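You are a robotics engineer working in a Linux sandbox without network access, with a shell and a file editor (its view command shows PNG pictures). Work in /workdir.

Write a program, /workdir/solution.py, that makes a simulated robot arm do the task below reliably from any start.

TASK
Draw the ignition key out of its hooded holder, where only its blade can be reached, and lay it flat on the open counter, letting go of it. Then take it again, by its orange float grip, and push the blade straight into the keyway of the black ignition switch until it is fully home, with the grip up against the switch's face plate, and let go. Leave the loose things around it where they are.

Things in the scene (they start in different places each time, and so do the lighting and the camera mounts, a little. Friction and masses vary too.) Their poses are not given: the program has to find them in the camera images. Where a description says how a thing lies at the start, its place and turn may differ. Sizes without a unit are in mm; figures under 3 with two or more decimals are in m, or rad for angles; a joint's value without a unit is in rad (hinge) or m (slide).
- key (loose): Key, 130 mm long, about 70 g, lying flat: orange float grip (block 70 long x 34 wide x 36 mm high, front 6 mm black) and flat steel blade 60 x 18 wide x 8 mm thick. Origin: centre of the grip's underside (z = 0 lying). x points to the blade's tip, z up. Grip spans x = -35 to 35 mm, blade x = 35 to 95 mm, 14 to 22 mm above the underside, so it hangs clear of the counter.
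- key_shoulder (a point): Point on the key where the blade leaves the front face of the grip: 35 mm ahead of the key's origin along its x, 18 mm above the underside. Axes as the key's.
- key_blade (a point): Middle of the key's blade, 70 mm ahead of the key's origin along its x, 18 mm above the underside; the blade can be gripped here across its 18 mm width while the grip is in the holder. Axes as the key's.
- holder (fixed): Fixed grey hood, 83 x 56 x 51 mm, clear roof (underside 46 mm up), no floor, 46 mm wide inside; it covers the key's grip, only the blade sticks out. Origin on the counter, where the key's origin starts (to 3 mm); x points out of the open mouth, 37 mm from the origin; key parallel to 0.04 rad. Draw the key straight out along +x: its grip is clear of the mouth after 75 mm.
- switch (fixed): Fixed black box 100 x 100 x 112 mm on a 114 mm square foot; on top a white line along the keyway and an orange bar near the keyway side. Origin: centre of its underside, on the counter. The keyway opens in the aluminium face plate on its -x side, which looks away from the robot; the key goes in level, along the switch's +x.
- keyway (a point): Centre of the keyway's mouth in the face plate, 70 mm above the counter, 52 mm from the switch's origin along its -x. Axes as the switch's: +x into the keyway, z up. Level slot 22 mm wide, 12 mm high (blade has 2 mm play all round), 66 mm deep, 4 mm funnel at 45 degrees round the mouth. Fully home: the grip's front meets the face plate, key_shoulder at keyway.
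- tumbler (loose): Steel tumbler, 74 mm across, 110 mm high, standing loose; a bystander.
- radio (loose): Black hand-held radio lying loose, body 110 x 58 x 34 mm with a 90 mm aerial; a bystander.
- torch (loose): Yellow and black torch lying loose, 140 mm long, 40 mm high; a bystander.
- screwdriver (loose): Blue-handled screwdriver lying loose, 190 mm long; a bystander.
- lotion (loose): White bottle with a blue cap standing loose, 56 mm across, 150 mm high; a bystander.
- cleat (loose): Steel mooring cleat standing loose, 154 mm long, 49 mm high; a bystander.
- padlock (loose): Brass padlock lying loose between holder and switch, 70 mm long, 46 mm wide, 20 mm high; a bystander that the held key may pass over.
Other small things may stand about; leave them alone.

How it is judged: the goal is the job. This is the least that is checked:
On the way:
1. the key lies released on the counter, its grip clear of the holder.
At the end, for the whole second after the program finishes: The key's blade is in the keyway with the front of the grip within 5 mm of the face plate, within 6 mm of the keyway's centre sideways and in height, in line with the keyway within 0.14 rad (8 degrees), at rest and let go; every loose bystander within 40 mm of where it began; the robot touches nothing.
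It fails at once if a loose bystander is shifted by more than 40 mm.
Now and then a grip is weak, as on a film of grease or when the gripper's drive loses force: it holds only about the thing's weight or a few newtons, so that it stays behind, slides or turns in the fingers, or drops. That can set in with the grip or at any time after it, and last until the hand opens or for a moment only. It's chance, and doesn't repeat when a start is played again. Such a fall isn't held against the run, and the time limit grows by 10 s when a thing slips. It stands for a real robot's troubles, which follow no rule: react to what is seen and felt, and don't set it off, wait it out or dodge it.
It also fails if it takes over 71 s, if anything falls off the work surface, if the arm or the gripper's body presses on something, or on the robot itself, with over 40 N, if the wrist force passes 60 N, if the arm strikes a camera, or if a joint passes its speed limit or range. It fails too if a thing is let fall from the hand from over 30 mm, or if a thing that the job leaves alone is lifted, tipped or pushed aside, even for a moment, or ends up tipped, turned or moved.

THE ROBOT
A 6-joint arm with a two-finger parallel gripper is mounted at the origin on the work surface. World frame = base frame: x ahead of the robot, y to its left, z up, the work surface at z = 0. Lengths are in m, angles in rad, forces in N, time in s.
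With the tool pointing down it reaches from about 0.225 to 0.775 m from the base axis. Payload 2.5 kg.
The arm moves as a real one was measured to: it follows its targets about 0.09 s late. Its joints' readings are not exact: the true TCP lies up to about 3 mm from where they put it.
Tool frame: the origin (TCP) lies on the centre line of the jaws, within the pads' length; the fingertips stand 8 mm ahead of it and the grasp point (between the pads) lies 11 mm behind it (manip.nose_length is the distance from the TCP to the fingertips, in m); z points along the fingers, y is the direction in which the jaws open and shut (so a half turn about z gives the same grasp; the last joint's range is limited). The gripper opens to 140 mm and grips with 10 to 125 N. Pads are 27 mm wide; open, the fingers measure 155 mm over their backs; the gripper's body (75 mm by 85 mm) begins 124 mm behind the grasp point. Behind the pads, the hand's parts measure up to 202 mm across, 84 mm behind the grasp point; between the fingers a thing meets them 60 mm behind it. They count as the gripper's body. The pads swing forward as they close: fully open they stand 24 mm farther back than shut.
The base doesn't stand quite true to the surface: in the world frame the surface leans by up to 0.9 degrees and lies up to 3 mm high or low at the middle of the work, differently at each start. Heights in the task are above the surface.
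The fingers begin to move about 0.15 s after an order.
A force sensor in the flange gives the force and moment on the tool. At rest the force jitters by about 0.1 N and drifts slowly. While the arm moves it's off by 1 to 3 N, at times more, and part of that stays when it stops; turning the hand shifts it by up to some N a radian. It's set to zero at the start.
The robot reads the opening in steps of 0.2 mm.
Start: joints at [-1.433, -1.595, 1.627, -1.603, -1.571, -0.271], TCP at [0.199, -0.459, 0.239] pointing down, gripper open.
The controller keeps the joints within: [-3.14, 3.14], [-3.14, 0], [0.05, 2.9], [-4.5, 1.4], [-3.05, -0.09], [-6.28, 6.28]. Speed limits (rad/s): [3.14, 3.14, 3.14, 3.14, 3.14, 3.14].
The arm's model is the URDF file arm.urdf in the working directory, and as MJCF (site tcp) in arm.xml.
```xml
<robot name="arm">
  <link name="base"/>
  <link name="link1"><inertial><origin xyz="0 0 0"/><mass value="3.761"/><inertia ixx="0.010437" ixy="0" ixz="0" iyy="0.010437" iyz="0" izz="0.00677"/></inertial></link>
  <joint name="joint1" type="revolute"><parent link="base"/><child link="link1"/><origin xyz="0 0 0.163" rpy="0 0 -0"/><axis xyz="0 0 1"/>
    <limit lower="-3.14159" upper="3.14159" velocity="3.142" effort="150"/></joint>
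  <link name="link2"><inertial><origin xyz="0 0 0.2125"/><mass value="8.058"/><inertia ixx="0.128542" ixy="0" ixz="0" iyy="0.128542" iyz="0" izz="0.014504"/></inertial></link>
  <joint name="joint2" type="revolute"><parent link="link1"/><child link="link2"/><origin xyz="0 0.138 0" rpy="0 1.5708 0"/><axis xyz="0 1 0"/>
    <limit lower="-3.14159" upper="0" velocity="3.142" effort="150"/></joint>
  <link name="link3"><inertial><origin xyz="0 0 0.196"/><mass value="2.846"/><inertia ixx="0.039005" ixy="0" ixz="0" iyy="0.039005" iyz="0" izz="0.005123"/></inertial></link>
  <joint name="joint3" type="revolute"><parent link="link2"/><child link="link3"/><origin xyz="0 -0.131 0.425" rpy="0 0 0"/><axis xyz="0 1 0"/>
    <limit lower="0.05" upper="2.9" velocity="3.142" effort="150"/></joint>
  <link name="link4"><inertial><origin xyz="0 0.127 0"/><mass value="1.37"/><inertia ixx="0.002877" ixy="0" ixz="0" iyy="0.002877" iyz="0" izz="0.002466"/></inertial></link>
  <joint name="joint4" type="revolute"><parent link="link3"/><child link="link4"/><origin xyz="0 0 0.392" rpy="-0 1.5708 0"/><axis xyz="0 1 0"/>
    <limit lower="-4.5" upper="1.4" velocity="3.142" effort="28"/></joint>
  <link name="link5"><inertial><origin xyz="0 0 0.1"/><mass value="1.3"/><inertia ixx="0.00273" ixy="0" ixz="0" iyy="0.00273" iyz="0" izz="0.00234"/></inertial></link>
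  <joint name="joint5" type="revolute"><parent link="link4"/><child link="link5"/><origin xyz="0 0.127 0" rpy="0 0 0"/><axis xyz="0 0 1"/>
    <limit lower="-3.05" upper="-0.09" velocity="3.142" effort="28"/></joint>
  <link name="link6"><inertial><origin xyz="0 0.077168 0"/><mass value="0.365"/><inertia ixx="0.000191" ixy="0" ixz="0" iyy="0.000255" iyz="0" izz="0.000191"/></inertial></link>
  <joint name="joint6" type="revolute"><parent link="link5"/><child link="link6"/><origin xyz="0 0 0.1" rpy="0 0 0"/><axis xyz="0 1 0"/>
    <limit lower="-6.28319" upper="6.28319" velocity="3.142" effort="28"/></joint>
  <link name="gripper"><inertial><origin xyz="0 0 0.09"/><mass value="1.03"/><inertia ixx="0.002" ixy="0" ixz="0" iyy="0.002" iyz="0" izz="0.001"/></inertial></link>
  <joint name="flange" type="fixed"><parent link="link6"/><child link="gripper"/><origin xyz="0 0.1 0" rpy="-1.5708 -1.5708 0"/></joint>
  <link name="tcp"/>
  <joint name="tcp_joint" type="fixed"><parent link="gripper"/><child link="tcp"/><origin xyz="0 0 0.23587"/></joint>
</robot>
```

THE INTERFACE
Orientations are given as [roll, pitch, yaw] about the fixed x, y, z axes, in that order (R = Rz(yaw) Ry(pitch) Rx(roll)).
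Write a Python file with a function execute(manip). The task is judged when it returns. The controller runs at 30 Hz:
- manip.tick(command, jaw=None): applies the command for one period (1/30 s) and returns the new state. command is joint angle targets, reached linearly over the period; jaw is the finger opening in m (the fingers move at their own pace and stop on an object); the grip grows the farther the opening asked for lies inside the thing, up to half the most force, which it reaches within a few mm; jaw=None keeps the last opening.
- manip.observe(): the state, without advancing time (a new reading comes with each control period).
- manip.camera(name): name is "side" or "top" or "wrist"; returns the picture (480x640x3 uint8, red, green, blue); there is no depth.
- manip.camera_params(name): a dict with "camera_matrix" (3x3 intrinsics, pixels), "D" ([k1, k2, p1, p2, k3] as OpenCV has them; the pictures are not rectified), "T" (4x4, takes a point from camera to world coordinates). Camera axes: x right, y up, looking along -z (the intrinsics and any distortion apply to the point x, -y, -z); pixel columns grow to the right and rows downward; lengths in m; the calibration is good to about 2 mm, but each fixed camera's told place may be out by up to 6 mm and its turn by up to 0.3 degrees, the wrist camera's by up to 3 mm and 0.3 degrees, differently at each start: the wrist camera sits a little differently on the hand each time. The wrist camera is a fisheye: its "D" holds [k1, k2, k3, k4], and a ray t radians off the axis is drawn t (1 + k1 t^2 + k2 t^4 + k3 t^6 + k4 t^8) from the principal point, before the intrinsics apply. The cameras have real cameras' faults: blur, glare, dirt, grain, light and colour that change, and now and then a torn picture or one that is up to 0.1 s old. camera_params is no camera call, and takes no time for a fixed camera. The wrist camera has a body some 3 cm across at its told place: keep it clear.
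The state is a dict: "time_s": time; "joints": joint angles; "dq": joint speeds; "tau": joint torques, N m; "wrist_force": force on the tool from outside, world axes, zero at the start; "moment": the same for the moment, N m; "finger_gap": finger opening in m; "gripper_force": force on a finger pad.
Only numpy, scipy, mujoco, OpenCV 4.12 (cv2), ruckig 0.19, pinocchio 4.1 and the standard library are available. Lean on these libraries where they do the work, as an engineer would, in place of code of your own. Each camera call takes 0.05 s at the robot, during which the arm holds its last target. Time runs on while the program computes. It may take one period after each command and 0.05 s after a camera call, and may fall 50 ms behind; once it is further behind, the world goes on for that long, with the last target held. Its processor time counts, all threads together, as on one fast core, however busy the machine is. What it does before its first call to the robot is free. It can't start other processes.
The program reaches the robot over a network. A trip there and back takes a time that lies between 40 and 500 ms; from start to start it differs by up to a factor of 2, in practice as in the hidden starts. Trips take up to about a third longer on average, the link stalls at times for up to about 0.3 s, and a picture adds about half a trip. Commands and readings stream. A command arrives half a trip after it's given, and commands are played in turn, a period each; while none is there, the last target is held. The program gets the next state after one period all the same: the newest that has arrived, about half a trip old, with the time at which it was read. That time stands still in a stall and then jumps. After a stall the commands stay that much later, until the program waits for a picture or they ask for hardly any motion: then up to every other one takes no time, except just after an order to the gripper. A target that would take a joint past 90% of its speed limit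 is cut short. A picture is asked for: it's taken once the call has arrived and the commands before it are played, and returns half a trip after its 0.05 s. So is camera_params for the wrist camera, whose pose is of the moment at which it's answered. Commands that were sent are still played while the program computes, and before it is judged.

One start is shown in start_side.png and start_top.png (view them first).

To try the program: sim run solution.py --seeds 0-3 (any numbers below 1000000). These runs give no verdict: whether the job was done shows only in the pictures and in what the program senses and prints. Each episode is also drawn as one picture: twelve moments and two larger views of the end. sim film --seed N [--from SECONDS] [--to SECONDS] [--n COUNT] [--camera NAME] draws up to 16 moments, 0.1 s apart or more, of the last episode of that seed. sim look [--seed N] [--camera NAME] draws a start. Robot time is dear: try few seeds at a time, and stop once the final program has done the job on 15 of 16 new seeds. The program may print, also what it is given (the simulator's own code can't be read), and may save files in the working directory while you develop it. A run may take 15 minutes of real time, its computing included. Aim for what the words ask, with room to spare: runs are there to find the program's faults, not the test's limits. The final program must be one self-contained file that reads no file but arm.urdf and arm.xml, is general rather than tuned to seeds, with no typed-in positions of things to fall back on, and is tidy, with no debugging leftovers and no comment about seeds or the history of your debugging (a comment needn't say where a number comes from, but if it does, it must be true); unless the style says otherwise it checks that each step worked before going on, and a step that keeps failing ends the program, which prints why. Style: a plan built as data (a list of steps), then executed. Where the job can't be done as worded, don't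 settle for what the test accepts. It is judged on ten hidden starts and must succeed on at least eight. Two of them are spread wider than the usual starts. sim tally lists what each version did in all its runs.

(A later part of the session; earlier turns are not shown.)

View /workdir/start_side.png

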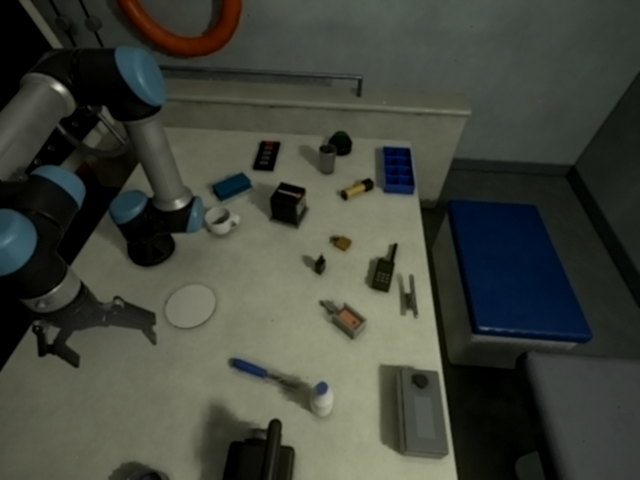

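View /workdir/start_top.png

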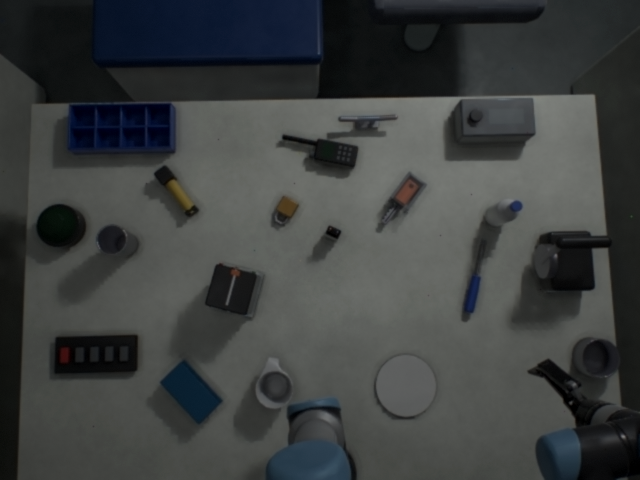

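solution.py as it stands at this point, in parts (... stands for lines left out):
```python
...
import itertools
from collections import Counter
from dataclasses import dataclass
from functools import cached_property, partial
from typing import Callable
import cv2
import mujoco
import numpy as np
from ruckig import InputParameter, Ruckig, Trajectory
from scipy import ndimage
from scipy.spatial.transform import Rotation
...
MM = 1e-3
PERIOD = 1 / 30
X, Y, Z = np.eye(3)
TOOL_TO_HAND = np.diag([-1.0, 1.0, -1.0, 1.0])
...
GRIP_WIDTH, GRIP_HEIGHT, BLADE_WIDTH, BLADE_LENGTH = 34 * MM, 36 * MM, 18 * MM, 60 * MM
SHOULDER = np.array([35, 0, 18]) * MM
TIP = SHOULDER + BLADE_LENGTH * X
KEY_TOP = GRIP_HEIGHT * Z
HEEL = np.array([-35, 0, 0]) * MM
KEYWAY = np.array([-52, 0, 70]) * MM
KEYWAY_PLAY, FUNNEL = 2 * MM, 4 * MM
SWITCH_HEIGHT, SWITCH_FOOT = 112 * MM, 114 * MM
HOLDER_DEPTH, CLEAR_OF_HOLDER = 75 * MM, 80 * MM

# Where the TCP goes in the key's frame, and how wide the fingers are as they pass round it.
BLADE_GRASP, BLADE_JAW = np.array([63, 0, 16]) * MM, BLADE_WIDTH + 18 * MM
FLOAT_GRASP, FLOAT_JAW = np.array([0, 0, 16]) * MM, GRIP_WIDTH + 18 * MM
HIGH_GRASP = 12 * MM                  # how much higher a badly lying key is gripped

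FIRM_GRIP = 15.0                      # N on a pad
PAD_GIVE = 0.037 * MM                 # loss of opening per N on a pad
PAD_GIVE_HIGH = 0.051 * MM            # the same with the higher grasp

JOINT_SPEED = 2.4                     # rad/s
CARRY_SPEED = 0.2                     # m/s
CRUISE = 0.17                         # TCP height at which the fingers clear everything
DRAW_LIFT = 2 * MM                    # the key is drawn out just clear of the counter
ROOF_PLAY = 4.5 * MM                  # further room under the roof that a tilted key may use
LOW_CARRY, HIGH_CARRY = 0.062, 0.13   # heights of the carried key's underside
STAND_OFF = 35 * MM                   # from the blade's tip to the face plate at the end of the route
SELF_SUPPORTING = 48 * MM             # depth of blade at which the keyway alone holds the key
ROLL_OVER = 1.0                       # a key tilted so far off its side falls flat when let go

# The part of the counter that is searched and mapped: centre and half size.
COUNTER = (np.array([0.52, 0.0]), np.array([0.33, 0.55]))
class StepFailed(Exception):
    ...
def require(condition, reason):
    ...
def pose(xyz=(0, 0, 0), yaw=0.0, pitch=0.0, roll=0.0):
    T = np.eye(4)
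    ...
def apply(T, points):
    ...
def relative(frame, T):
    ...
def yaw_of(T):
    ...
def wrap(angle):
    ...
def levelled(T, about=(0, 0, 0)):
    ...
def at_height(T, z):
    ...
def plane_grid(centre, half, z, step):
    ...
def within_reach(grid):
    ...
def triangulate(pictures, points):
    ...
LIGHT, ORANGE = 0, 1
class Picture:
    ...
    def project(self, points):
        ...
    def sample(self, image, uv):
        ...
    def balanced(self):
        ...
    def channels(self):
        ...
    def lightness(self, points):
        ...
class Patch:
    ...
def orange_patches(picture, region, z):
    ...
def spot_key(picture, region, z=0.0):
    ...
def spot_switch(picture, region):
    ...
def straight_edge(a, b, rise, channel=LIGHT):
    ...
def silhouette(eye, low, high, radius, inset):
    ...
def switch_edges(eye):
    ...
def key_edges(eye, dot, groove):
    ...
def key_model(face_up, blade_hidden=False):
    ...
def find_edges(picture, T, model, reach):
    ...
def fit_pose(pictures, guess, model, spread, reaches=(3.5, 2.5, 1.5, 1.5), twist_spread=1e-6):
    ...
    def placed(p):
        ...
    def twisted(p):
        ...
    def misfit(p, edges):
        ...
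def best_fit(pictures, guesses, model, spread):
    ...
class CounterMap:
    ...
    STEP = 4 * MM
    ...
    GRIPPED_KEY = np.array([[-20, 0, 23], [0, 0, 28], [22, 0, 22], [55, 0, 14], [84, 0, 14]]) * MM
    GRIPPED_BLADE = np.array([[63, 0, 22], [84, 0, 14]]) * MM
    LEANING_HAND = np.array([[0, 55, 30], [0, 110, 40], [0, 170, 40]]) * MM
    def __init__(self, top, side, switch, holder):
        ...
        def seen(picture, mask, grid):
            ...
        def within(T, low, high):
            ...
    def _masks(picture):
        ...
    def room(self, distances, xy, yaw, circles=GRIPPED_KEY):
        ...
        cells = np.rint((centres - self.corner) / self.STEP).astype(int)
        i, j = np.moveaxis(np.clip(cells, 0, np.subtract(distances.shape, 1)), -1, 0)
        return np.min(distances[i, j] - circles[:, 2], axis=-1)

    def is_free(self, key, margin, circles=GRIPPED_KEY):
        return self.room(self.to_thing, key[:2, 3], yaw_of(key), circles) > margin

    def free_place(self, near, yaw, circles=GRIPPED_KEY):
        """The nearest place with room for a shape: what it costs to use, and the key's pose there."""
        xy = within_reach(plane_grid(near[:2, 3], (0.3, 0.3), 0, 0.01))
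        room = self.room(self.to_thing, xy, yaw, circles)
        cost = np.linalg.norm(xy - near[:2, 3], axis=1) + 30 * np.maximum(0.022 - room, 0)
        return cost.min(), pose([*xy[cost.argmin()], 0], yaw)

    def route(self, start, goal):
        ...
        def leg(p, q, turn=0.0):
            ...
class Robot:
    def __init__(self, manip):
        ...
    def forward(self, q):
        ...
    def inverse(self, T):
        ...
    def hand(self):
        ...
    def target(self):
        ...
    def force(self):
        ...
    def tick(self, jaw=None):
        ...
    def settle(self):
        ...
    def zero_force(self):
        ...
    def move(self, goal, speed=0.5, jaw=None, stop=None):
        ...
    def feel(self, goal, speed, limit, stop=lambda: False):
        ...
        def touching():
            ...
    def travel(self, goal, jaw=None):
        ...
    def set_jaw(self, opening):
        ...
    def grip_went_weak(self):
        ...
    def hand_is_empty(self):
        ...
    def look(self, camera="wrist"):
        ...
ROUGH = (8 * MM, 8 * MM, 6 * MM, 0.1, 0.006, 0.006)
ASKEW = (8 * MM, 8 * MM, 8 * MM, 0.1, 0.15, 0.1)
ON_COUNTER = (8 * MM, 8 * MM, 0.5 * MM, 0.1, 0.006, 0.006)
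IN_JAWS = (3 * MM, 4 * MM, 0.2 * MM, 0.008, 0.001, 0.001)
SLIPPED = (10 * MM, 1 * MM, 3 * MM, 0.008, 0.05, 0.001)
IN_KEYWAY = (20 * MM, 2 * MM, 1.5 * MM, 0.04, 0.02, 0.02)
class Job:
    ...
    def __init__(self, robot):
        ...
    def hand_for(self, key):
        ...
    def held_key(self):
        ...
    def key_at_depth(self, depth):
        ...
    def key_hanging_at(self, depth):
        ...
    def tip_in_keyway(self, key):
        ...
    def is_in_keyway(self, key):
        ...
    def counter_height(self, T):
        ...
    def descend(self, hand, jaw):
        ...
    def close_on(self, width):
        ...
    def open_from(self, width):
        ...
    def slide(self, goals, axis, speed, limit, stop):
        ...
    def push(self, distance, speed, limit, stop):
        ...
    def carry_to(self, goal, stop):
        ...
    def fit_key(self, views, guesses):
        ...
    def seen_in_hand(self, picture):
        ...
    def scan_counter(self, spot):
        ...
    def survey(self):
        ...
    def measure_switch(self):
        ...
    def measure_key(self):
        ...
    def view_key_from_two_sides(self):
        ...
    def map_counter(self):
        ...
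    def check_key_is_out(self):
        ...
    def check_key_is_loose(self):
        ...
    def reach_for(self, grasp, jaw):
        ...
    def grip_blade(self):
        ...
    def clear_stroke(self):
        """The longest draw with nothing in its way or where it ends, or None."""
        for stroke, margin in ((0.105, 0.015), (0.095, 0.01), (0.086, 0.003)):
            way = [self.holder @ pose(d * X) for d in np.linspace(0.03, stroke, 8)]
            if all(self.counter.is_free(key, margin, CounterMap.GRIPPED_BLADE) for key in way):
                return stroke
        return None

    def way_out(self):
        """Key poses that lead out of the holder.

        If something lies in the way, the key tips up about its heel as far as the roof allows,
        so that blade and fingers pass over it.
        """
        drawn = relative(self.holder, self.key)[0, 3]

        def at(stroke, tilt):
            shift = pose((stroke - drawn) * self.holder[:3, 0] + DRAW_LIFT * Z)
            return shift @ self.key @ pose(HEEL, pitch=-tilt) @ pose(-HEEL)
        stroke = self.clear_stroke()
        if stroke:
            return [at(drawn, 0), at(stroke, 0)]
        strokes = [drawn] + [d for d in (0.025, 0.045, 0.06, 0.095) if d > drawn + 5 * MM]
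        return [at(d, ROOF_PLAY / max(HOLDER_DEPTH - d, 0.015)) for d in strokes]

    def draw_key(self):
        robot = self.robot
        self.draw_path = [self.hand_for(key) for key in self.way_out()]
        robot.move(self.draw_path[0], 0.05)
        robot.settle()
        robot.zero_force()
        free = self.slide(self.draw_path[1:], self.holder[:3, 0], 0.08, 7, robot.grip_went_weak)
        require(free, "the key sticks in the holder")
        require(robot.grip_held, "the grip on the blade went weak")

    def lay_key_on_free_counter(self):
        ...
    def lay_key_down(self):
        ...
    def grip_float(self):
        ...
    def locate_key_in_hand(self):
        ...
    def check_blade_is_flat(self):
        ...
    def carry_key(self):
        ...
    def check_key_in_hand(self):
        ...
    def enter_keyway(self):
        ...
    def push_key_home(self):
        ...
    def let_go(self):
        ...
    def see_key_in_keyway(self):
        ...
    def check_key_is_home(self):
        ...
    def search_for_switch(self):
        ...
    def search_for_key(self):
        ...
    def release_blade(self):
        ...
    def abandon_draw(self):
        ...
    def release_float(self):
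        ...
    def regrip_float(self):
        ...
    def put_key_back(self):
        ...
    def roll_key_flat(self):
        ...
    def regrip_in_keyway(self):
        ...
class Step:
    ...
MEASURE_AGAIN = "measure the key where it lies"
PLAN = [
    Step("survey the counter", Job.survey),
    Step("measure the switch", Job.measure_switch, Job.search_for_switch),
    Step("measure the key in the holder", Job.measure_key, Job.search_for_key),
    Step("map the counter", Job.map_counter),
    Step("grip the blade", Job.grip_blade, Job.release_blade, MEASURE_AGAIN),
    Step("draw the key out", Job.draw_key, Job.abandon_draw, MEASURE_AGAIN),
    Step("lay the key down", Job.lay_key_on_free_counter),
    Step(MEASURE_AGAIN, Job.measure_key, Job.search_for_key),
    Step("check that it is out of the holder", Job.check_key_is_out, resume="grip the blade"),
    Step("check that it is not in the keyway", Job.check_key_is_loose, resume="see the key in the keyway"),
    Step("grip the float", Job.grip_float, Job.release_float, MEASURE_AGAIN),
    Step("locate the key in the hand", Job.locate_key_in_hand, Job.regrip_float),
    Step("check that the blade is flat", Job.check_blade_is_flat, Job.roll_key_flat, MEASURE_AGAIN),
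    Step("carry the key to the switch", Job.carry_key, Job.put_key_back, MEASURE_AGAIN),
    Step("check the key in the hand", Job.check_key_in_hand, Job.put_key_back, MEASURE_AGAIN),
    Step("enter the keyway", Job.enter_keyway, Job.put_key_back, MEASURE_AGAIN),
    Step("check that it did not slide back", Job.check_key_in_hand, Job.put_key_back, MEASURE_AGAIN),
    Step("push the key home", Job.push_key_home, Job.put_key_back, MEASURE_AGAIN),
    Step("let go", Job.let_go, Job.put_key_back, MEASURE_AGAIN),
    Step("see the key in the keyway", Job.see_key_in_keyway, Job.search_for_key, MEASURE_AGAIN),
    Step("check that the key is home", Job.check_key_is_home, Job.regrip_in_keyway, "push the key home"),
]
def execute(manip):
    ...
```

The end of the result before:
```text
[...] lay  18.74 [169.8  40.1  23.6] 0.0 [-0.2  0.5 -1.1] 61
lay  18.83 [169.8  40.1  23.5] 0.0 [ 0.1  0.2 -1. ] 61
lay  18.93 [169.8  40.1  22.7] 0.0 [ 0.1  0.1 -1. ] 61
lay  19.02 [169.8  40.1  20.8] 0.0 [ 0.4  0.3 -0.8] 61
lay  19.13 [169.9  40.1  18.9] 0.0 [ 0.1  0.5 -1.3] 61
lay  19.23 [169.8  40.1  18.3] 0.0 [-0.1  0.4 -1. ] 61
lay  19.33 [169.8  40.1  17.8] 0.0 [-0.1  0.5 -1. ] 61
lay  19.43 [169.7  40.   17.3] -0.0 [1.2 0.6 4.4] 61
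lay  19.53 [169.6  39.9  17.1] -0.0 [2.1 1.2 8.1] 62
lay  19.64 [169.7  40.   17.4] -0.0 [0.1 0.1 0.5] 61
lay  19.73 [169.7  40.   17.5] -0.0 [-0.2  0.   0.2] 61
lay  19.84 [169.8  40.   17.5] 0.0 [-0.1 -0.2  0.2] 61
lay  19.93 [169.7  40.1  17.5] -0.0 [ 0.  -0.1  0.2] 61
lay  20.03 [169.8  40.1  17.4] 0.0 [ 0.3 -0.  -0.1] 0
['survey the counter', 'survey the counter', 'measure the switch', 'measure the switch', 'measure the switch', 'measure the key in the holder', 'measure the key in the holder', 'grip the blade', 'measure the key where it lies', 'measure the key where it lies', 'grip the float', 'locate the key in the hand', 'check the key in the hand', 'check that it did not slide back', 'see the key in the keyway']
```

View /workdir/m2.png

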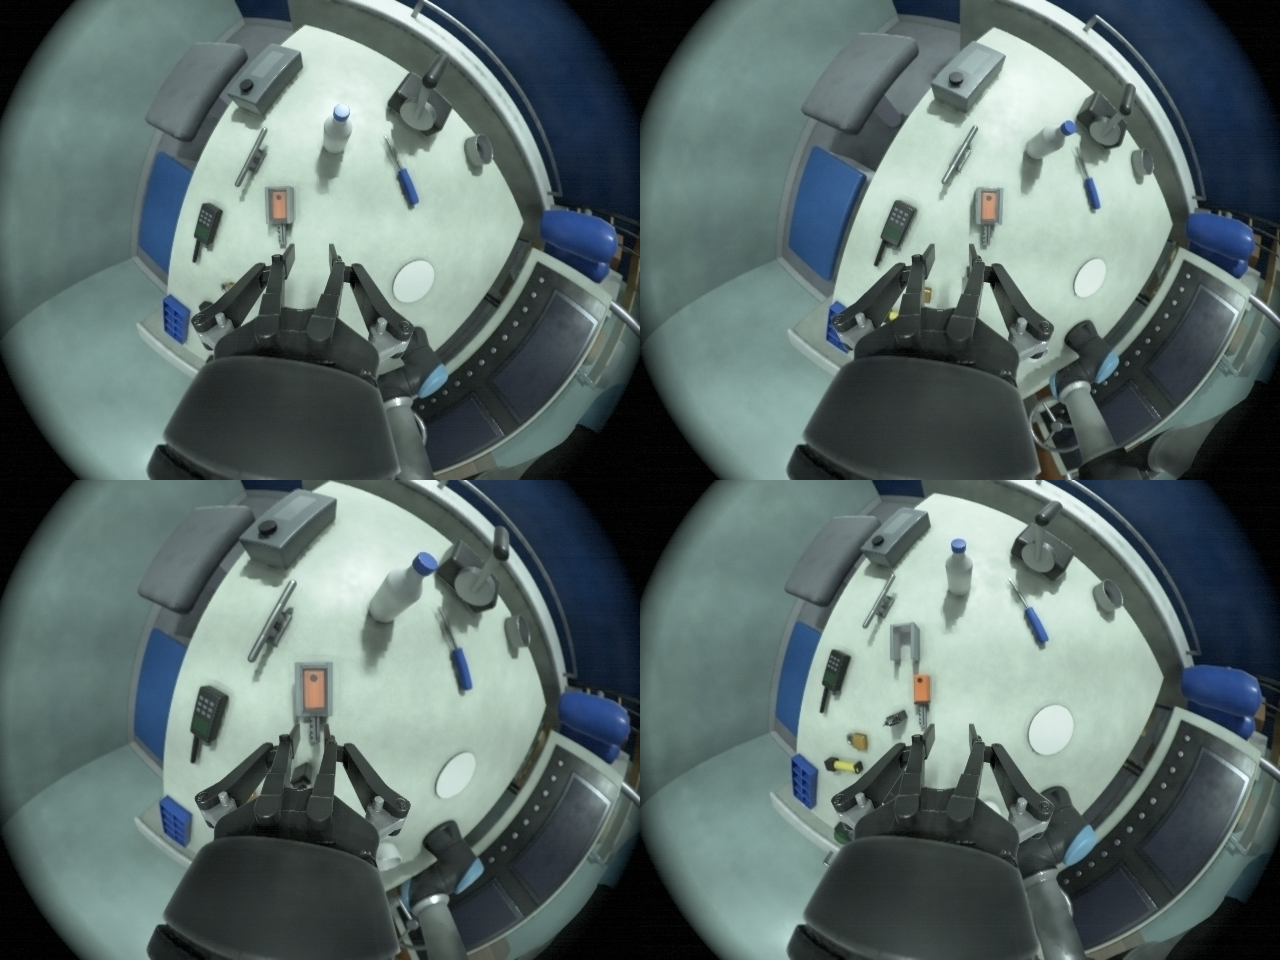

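```bash
cd /workdir && python - <<'E'
import pickle,numpy as np,cv2
import solution as S
pics,log,key,sw,holder=pickle.load(open('d/r_509_176.pkl','rb'))
out=[]
for i in (0,1,8,9):
    p=S.Picture(pics[i][2],pics[i][3],pics[i][4])
    uv=p.project(S.apply(holder,np.array([[.16,0,.02]])))[0].astype(int)
    im=p.rgb[uv[1]-50:uv[1]+50,uv[0]-50:uv[0]+50]
    im=cv2.resize(im,None,fx=5,fy=5,interpolation=cv2.INTER_CUBIC)
    for x in (.1,.15,.2):
      for z in (0,.04):
        u=(p.project(S.apply(holder,np.array([[x,0,z]])))[0]-uv+50.5)*5
        cv2.circle(im,tuple(u.astype(int).tolist()),3,(255,0,0) if z else (0,255,0),-1)
    out.append(im)
cv2.imwrite('m2.png',np.vstack([np.hstack(out[:2]),np.hstack(out[2:])])[...,::-1])
E
```

View /workdir/m2.png

View /workdir/pics/part_25_33.png

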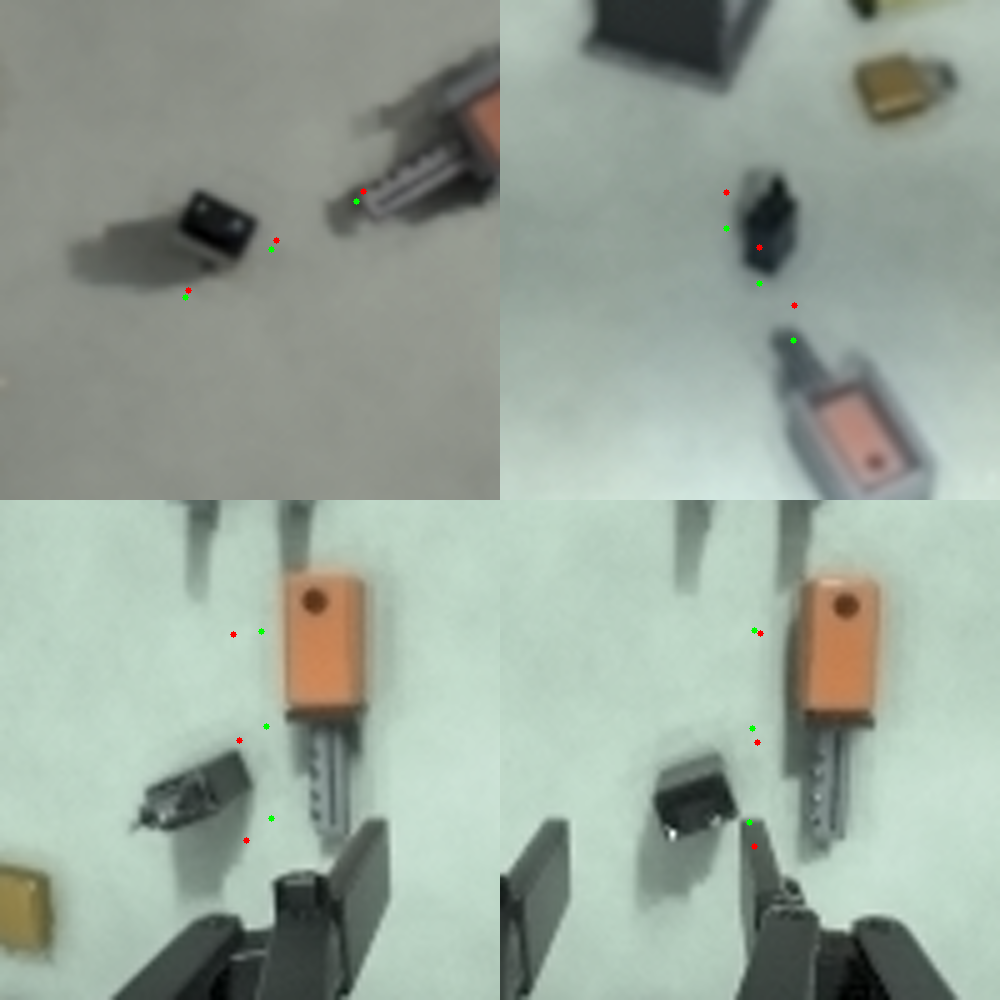

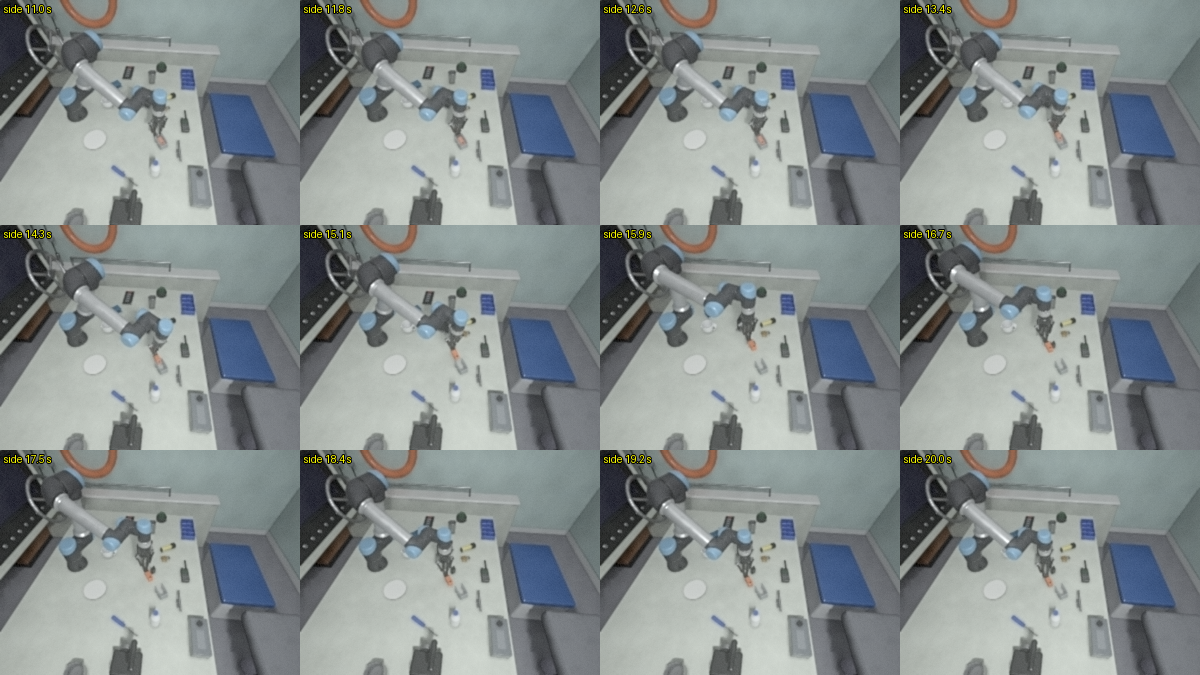

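```bash
cd /workdir && cp solution.py v3.py && cat t18.py && python - <<'E'
s=open('solution.py').read()
a=s.index("    def way_out(self):"); b=s.index("    def draw_key(self):")
s=s[:a]+'''    def way_out(self):
        """Key poses that lead out of the holder.

        If something lies in the way, the key tips up about its heel as far as the roof allows,
        so that blade and fingers pass over it, and swings to the freer side at the mouth.
        """
        drawn = relative(self.holder, self.key)[0, 3]

        def at(stroke, tilt=0.0, swing=0.0):
            shift = pose((stroke - drawn) * self.holder[:3, 0] + DRAW_LIFT * Z)
            return shift @ self.key @ pose(HEEL, swing, -tilt) @ pose(-HEEL)
        stroke = self.clear_stroke()
        if stroke:
            return [at(drawn), at(stroke)]
        strokes = [drawn] + [d for d in (0.025, 0.045, AT_THE_MOUTH, 0.092) if d > drawn + 5 * MM]
        ways = [[at(d, ROOF_PLAY / (HOLDER_DEPTH - min(d, AT_THE_MOUTH)), swing * (d >= AT_THE_MOUTH))
                 for d in strokes] for swing in (0, -SWING, SWING)]
        return min(ways, key=lambda way: self.counter.crowding(way, CounterMap.GRIPPED_BLADE))

'''+s[b:]
s=s.replace('''    def free_place(self, near''','''    def crowding(self, keys, circles):
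        """How hemmed in a shape is at some poses; tall things count twice."""
        xy, yaws = np.array([key[:2, 3] for key in keys]), np.array([yaw_of(key) for key in keys])
        return sum(np.maximum(0.015 - self.room(distances, xy, yaws, circles), 0).sum()
                   for distances in (self.to_thing, self.to_tall))

    def free_place(self, near''')
s=s.replace("HOLDER_DEPTH, CLEAR_OF_HOLDER = 75 * MM, 80 * MM","AT_THE_MOUTH, HOLDER_DEPTH, CLEAR_OF_HOLDER = 60 * MM, 75 * MM, 80 * MM")
s=s.replace("LOW_CARRY, HIGH_CARRY =","SWING = 0.26                          # how far a key that is at the mouth may be turned aside\nLOW_CARRY, HIGH_CARRY =")
open('solution.py','w').write(s)
E
```

```text
from solution import *
import pickle,glob
ims=[]
def one(name,top,side,S,Hd):
    j=Job(None); j.holder=Hd; j.switch=S; j.counter=c=CounterMap(top,side,S,Hd); st=j.clear_stroke(); print(name,st,end=' | ')
    g=plane_grid((.09,0),(.15,.1),.015,.0015); W=apply(Hd,g); im=top.sample(top.rgb,top.project(W))[...,::-1].astype(float); im=np.clip(im*160/np.median(im),0,255)
    cell=np.clip(np.rint((W[...,:2]-c.corner)/c.STEP).astype(int),0,np.array(c.to_thing.shape)-1); im[c.to_thing[cell[...,0],cell[...,1]]==0,2]=255
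    im=im.astype(np.uint8).copy(); cv2.putText(im,f'{name} {st}',(2,12),0,.38,(0,255,255)); ims.append(im)
for f in sorted(glob.glob('d/r_*')):
    pics,log,K,S,Hd=pickle.load(open(f,'rb'))
    if Hd is None: continue
    top,side=Picture(*pics[0][2:5]),Picture(*pics[1][2:5]); ft=spot_switch(top,COUNTER)
    if ft is not None: top.T=pose([*(S-ft)[:2,3],0])@top.T
    one(f[4:-4],top,side,S,Hd)
for s in [1013]+list(range(1,37)):
    v=Picture(cv2.imread(f'looks/top_{s}.png')[...,::-1].copy(),*pics[0][3:5]); one(str(s),v,side,spot_switch(v,COUNTER),spot_key(v,COUNTER))
ims+=[0*ims[0]]*(-len(ims)%14); cv2.imwrite('m.png',np.vstack([np.hstack(ims[i:i+14]) for i in range(0,len(ims),14)]))
```

```bash
cd /workdir && cat > t19.py <<'E'
from solution import *
import pickle,glob
for f in sorted(glob.glob('d/r_*')):
    pics,log,K,S,Hd=pickle.load(open(f,'rb'))
    if Hd is None: continue
    top,side=Picture(*pics[0][2:5]),Picture(*pics[1][2:5]); ft=spot_switch(top,COUNTER)
    if ft is not None: top.T=pose([*(S-ft)[:2,3],0])@top.T
    j=Job(None); j.holder=j.key=Hd; j.switch=S; j.counter=c=CounterMap(top,side,S,Hd)
    if j.clear_stroke() is None:
        w=j.way_out(); print(f,[round(yaw_of(relative(Hd,k)),2) for k in w],[round(1e3*float(c.room(c.to_thing,k[:2,3],yaw_of(k),c.GRIPPED_BLADE))) for k in w])
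E
python t19.py; cat solution.py dbg.py > dev.py; sim run dev.py --seeds 33,1013; sim tally | tail -2
```

```text
d/r_471_267.pkl [np.float64(0.0), np.float64(-0.0), np.float64(-0.0), np.float64(0.26), np.float64(0.26)] [6, 26, 9, 6, -14]
d/r_509_176.pkl [np.float64(-0.0), np.float64(-0.0), np.float64(-0.0), np.float64(0.26), np.float64(0.26)] [6, 29, 14, 29, 12]
d/r_538_81.pkl [np.float64(0.0), np.float64(-0.0), np.float64(0.0), np.float64(-0.26), np.float64(-0.26)] [3, 9, -10, 6, 8]
seed 33: ran (38.81 s, 0.36 s of it while the program computed)
  peaks (forces smoothed over 0.04 s; joint_speed as a share of its limit): {'wrist_N': 8.6, 'joint_speed': 0.48}
  printed:
        route 0.062 [(602, -120), (581, -118)]
        route 0.13 [(583, -117), (693, 42), (684, 126)]
    The key is home after 37.5 s.
    survey counter 0.5/0N | measure switch 5.2/5N | measure key the 7.9/4N | grip blade 11.5/5N | draw key 15.3/4N | lay key 19.5/9N | measure key it 22.2/4N | grip float 25.8/4N | locate key the 26.0/0N | carry key the 30.0/7N | check key the 30.5/3N | enter keyway 32.1/1N | check it not back 32.5/1N | push key 35.3/8N | let 36.1/3N | see key the 37.5/4N
    d/r_509_176.pkl final short 2.8
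seed 1013: ran (43.16 s, 0.79 s of it while the program computed)
  peaks (forces smoothed over 0.04 s; joint_speed as a share of its limit): {'wrist_N': 10.35, 'joint_speed': 0.52}
  printed:
        route 0.062 [(458, -344), (427, -413)]
        route 0.062 [(429, -410), (499, 69), (659, 189), (647, 221)]
    The key is home after 41.8 s.
    survey counter 0.6/0N | measure switch 5.7/7N | measure key the 8.8/5N | grip blade 12.6/6N | draw key 16.4/5N | lay key 21.0/11N | measure key it 23.9/5N | grip float 27.6/28N | locate key the 27.9/0N | carry key the 34.1/7N | check key the 34.6/2N | enter keyway 36.3/1N | check it not back 36.6/0N | push key 39.5/10N | let 40.3/3N | see key the 41.8/4N
    d/r_471_267.pkl final short 3.1
seed 33 drawn, picture: /workdir/pics/film_55_33.png
seed 1013 drawn, picture: /workdir/pics/film_55_1013.png
2 run
version 23, dev.py: 2 runs, on seeds 33,1013; peak wrist force 10 N, highest fall 1 mm, largest shift of a thing to be left alone 0 mm
The program as it stands hasn't run.
```

```bash
cd /workdir && awk 'length>120' solution.py; sim run solution.py --seeds 2000-2007; sim tally solution.py | tail -2
```

```text
seed 2000: ran (47.73 s, 0.28 s of it while the program computed)
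  peaks (forces smoothed over 0.04 s; joint_speed as a share of its limit): {'wrist_N': 10.42, 'joint_speed': 0.58}
  printed:
    23.6 s, carry the key to the switch: the grip went weak on the way
    The grip feels weak: taking it afresh.
    The key is home after 46.4 s.
seed 2001: ran (36.16 s, 0.33 s of it while the program computed)
  peaks (forces smoothed over 0.04 s; joint_speed as a share of its limit): {'wrist_N': 8.89, 'joint_speed': 0.63}
  printed:
    The key is home after 34.8 s.
seed 2002: ran (37.23 s, 0.31 s of it while the program computed)
  peaks (forces smoothed over 0.04 s; joint_speed as a share of its limit): {'wrist_N': 9.49, 'joint_speed': 0.45}
  printed:
    The key is home after 35.9 s.
seed 2003: ran (35.23 s, 0.27 s of it while the program computed)
  peaks (forces smoothed over 0.04 s; joint_speed as a share of its limit): {'wrist_N': 9.08, 'joint_speed': 0.55}
  printed:
    The key is home after 33.9 s.
seed 2004: ran (48.28 s, 0.88 s of it while the program computed)
  peaks (forces smoothed over 0.04 s; joint_speed as a share of its limit): {'wrist_N': 8.64, 'joint_speed': 0.59}
  printed:
    The grip feels weak: taking it afresh.
    24.0 s, carry the key to the switch: the grip went weak on the way
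    The key is home after 47.0 s.
seed 2005: ran (36.33 s, 0.38 s of it while the program computed)
  peaks (forces smoothed over 0.04 s; joint_speed as a share of its limit): {'wrist_N': 9.14, 'joint_speed': 0.52}
  printed:
    The key is home after 35.0 s.
seed 2006: ran (35.4 s, 0.32 s of it while the program computed)
  peaks (forces smoothed over 0.04 s; joint_speed as a share of its limit): {'wrist_N': 8.95, 'joint_speed': 0.53}
  printed:
    The key is home after 34.1 s.
seed 2007: ran (37.71 s, 0.44 s of it while the program computed)
  peaks (forces smoothed over 0.04 s; joint_speed as a share of its limit): {'wrist_N': 11.63, 'joint_speed': 0.42}
  printed:
    The key is home after 36.4 s.
seed 2000 drawn, picture: /workdir/pics/film_63_2000.png
seed 2001 drawn, picture: /workdir/pics/film_63_2001.png
seed 2002 drawn, picture: /workdir/pics/film_63_2002.png
seed 2003 drawn, picture: /workdir/pics/film_63_2003.png
seed 2004 drawn, picture: /workdir/pics/film_63_2004.png
seed 2005 drawn, picture: /workdir/pics/film_63_2005.png
seed 2006 drawn, picture: /workdir/pics/film_63_2006.png
seed 2007 drawn, picture: /workdir/pics/film_63_2007.png
8 run
version 23, dev.py: 2 runs, on seeds 33,1013; peak wrist force 10 N, highest fall 1 mm, largest shift of a thing to be left alone 0 mm
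version 24, solution.py as it stands: 8 runs, on seeds 2000-2007; peak wrist force 12 N, highest fall 2 mm, largest shift of a thing to be left alone 0 mm
```

```bash
cd /workdir && sim run solution.py --seeds 2008-2015; sim tally solution.py | tail -1
```

```text
seed 2008: ran (35.88 s, 0.32 s of it while the program computed)
  peaks (forces smoothed over 0.04 s; joint_speed as a share of its limit): {'wrist_N': 11.89, 'joint_speed': 0.6}
  printed:
    The key is home after 34.5 s.
seed 2009: ran (34.86 s, 0.24 s of it while the program computed)
  peaks (forces smoothed over 0.04 s; joint_speed as a share of its limit): {'wrist_N': 9.54, 'joint_speed': 0.41}
  printed:
    The key is home after 33.5 s.
seed 2010: ran (35.91 s, 0.37 s of it while the program computed)
  peaks (forces smoothed over 0.04 s; joint_speed as a share of its limit): {'wrist_N': 15.8, 'joint_speed': 0.49}
  printed:
    The key is home after 34.6 s.
seed 2011: ran (33.97 s, 0.19 s of it while the program computed)
  peaks (forces smoothed over 0.04 s; joint_speed as a share of its limit): {'wrist_N': 8.67, 'joint_speed': 0.5}
  printed:
    The key is home after 32.6 s.
seed 2012: ran (34.93 s, 0.39 s of it while the program computed)
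  peaks (forces smoothed over 0.04 s; joint_speed as a share of its limit): {'wrist_N': 13.55, 'joint_speed': 0.52}
  printed:
    The key is home after 33.6 s.
seed 2013: ran (35.95 s, 0.71 s of it while the program computed)
  peaks (forces smoothed over 0.04 s; joint_speed as a share of its limit): {'wrist_N': 9.33, 'joint_speed': 0.45}
  printed:
    The key is home after 34.6 s.
seed 2014: ran (38.46 s, 0.71 s of it while the program computed)
  peaks (forces smoothed over 0.04 s; joint_speed as a share of its limit): {'wrist_N': 11.39, 'joint_speed': 0.67}
  printed:
    The key is home after 37.1 s.
seed 2015: ran (36.28 s, 0.38 s of it while the program computed)
  peaks (forces smoothed over 0.04 s; joint_speed as a share of its limit): {'wrist_N': 9.93, 'joint_speed': 0.46}
  printed:
    The key is home after 35.0 s.
seed 2008 drawn, picture: /workdir/pics/film_71_2008.png
seed 2009 drawn, picture: /workdir/pics/film_71_2009.png
seed 2010 drawn, picture: /workdir/pics/film_71_2010.png
seed 2011 drawn, picture: /workdir/pics/film_71_2011.png
seed 2012 drawn, picture: /workdir/pics/film_71_2012.png
seed 2013 drawn, picture: /workdir/pics/film_71_2013.png
seed 2014 drawn, picture: /workdir/pics/film_71_2014.png
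seed 2015 drawn, picture: /workdir/pics/film_71_2015.png
8 run
version 24, solution.py as it stands: 16 runs, on seeds 2000-2015; peak wrist force 16 N, highest fall 2 mm, largest shift of a thing to be left alone 0 mm
```

```bash
cd /workdir && python - <<'E'
import cv2,glob,numpy as np
t=[]
for s in range(2000,2016):
    im=cv2.imread(sorted(glob.glob(f'pics/film_*_{s}.png'))[-1])
    c=cv2.resize(im[835:965,230:360],None,fx=2.5,fy=2.5,interpolation=cv2.INTER_CUBIC)
    cv2.putText(c,str(s),(4,16),0,.6,(0,255,255),2); t.append(c)
cv2.imwrite('m1.png',np.vstack([np.hstack(t[i:i+4]) for i in range(0,16,4)]))
E
```

View /workdir/m1.png

View /workdir/pics/film_63_2004.png

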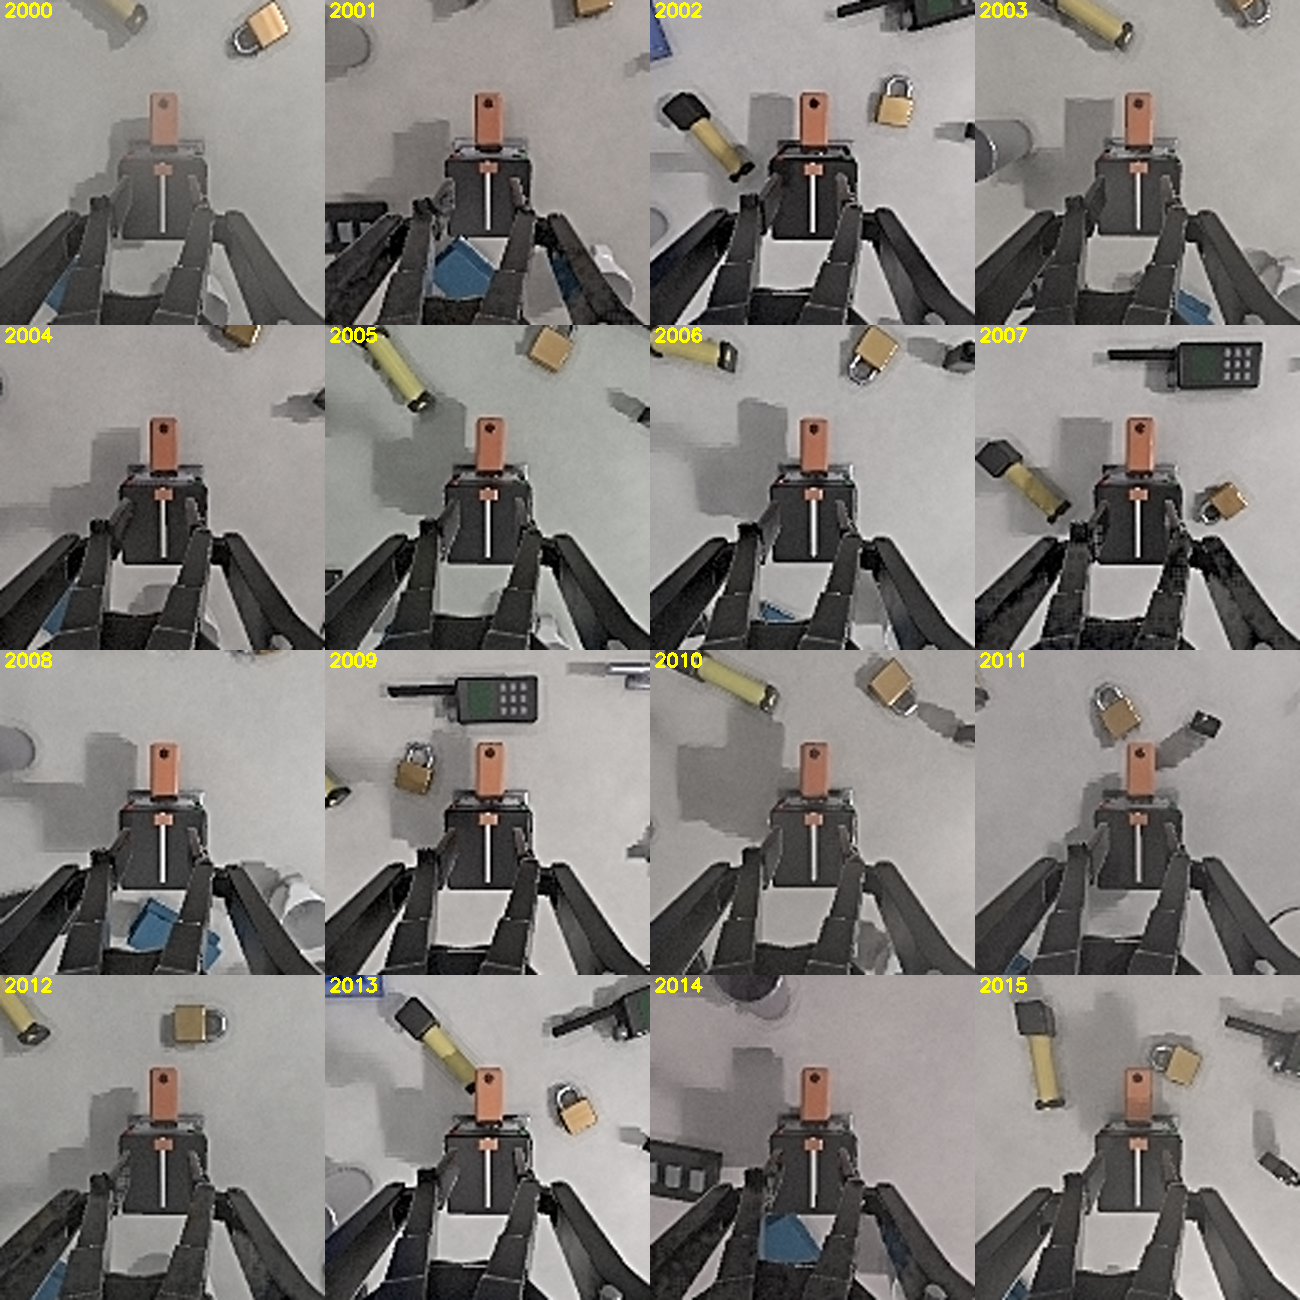

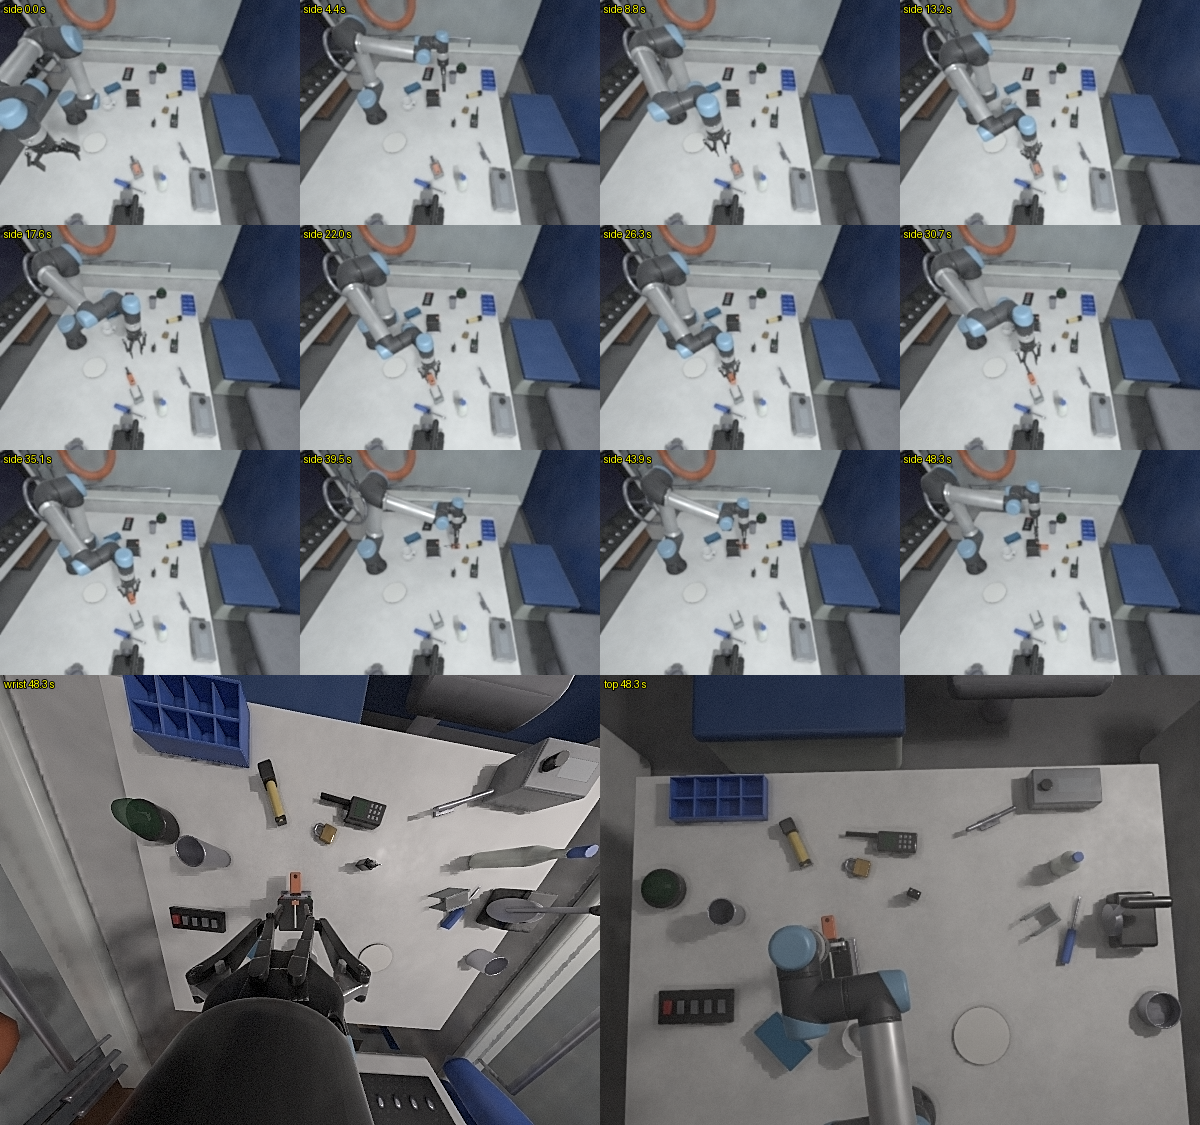

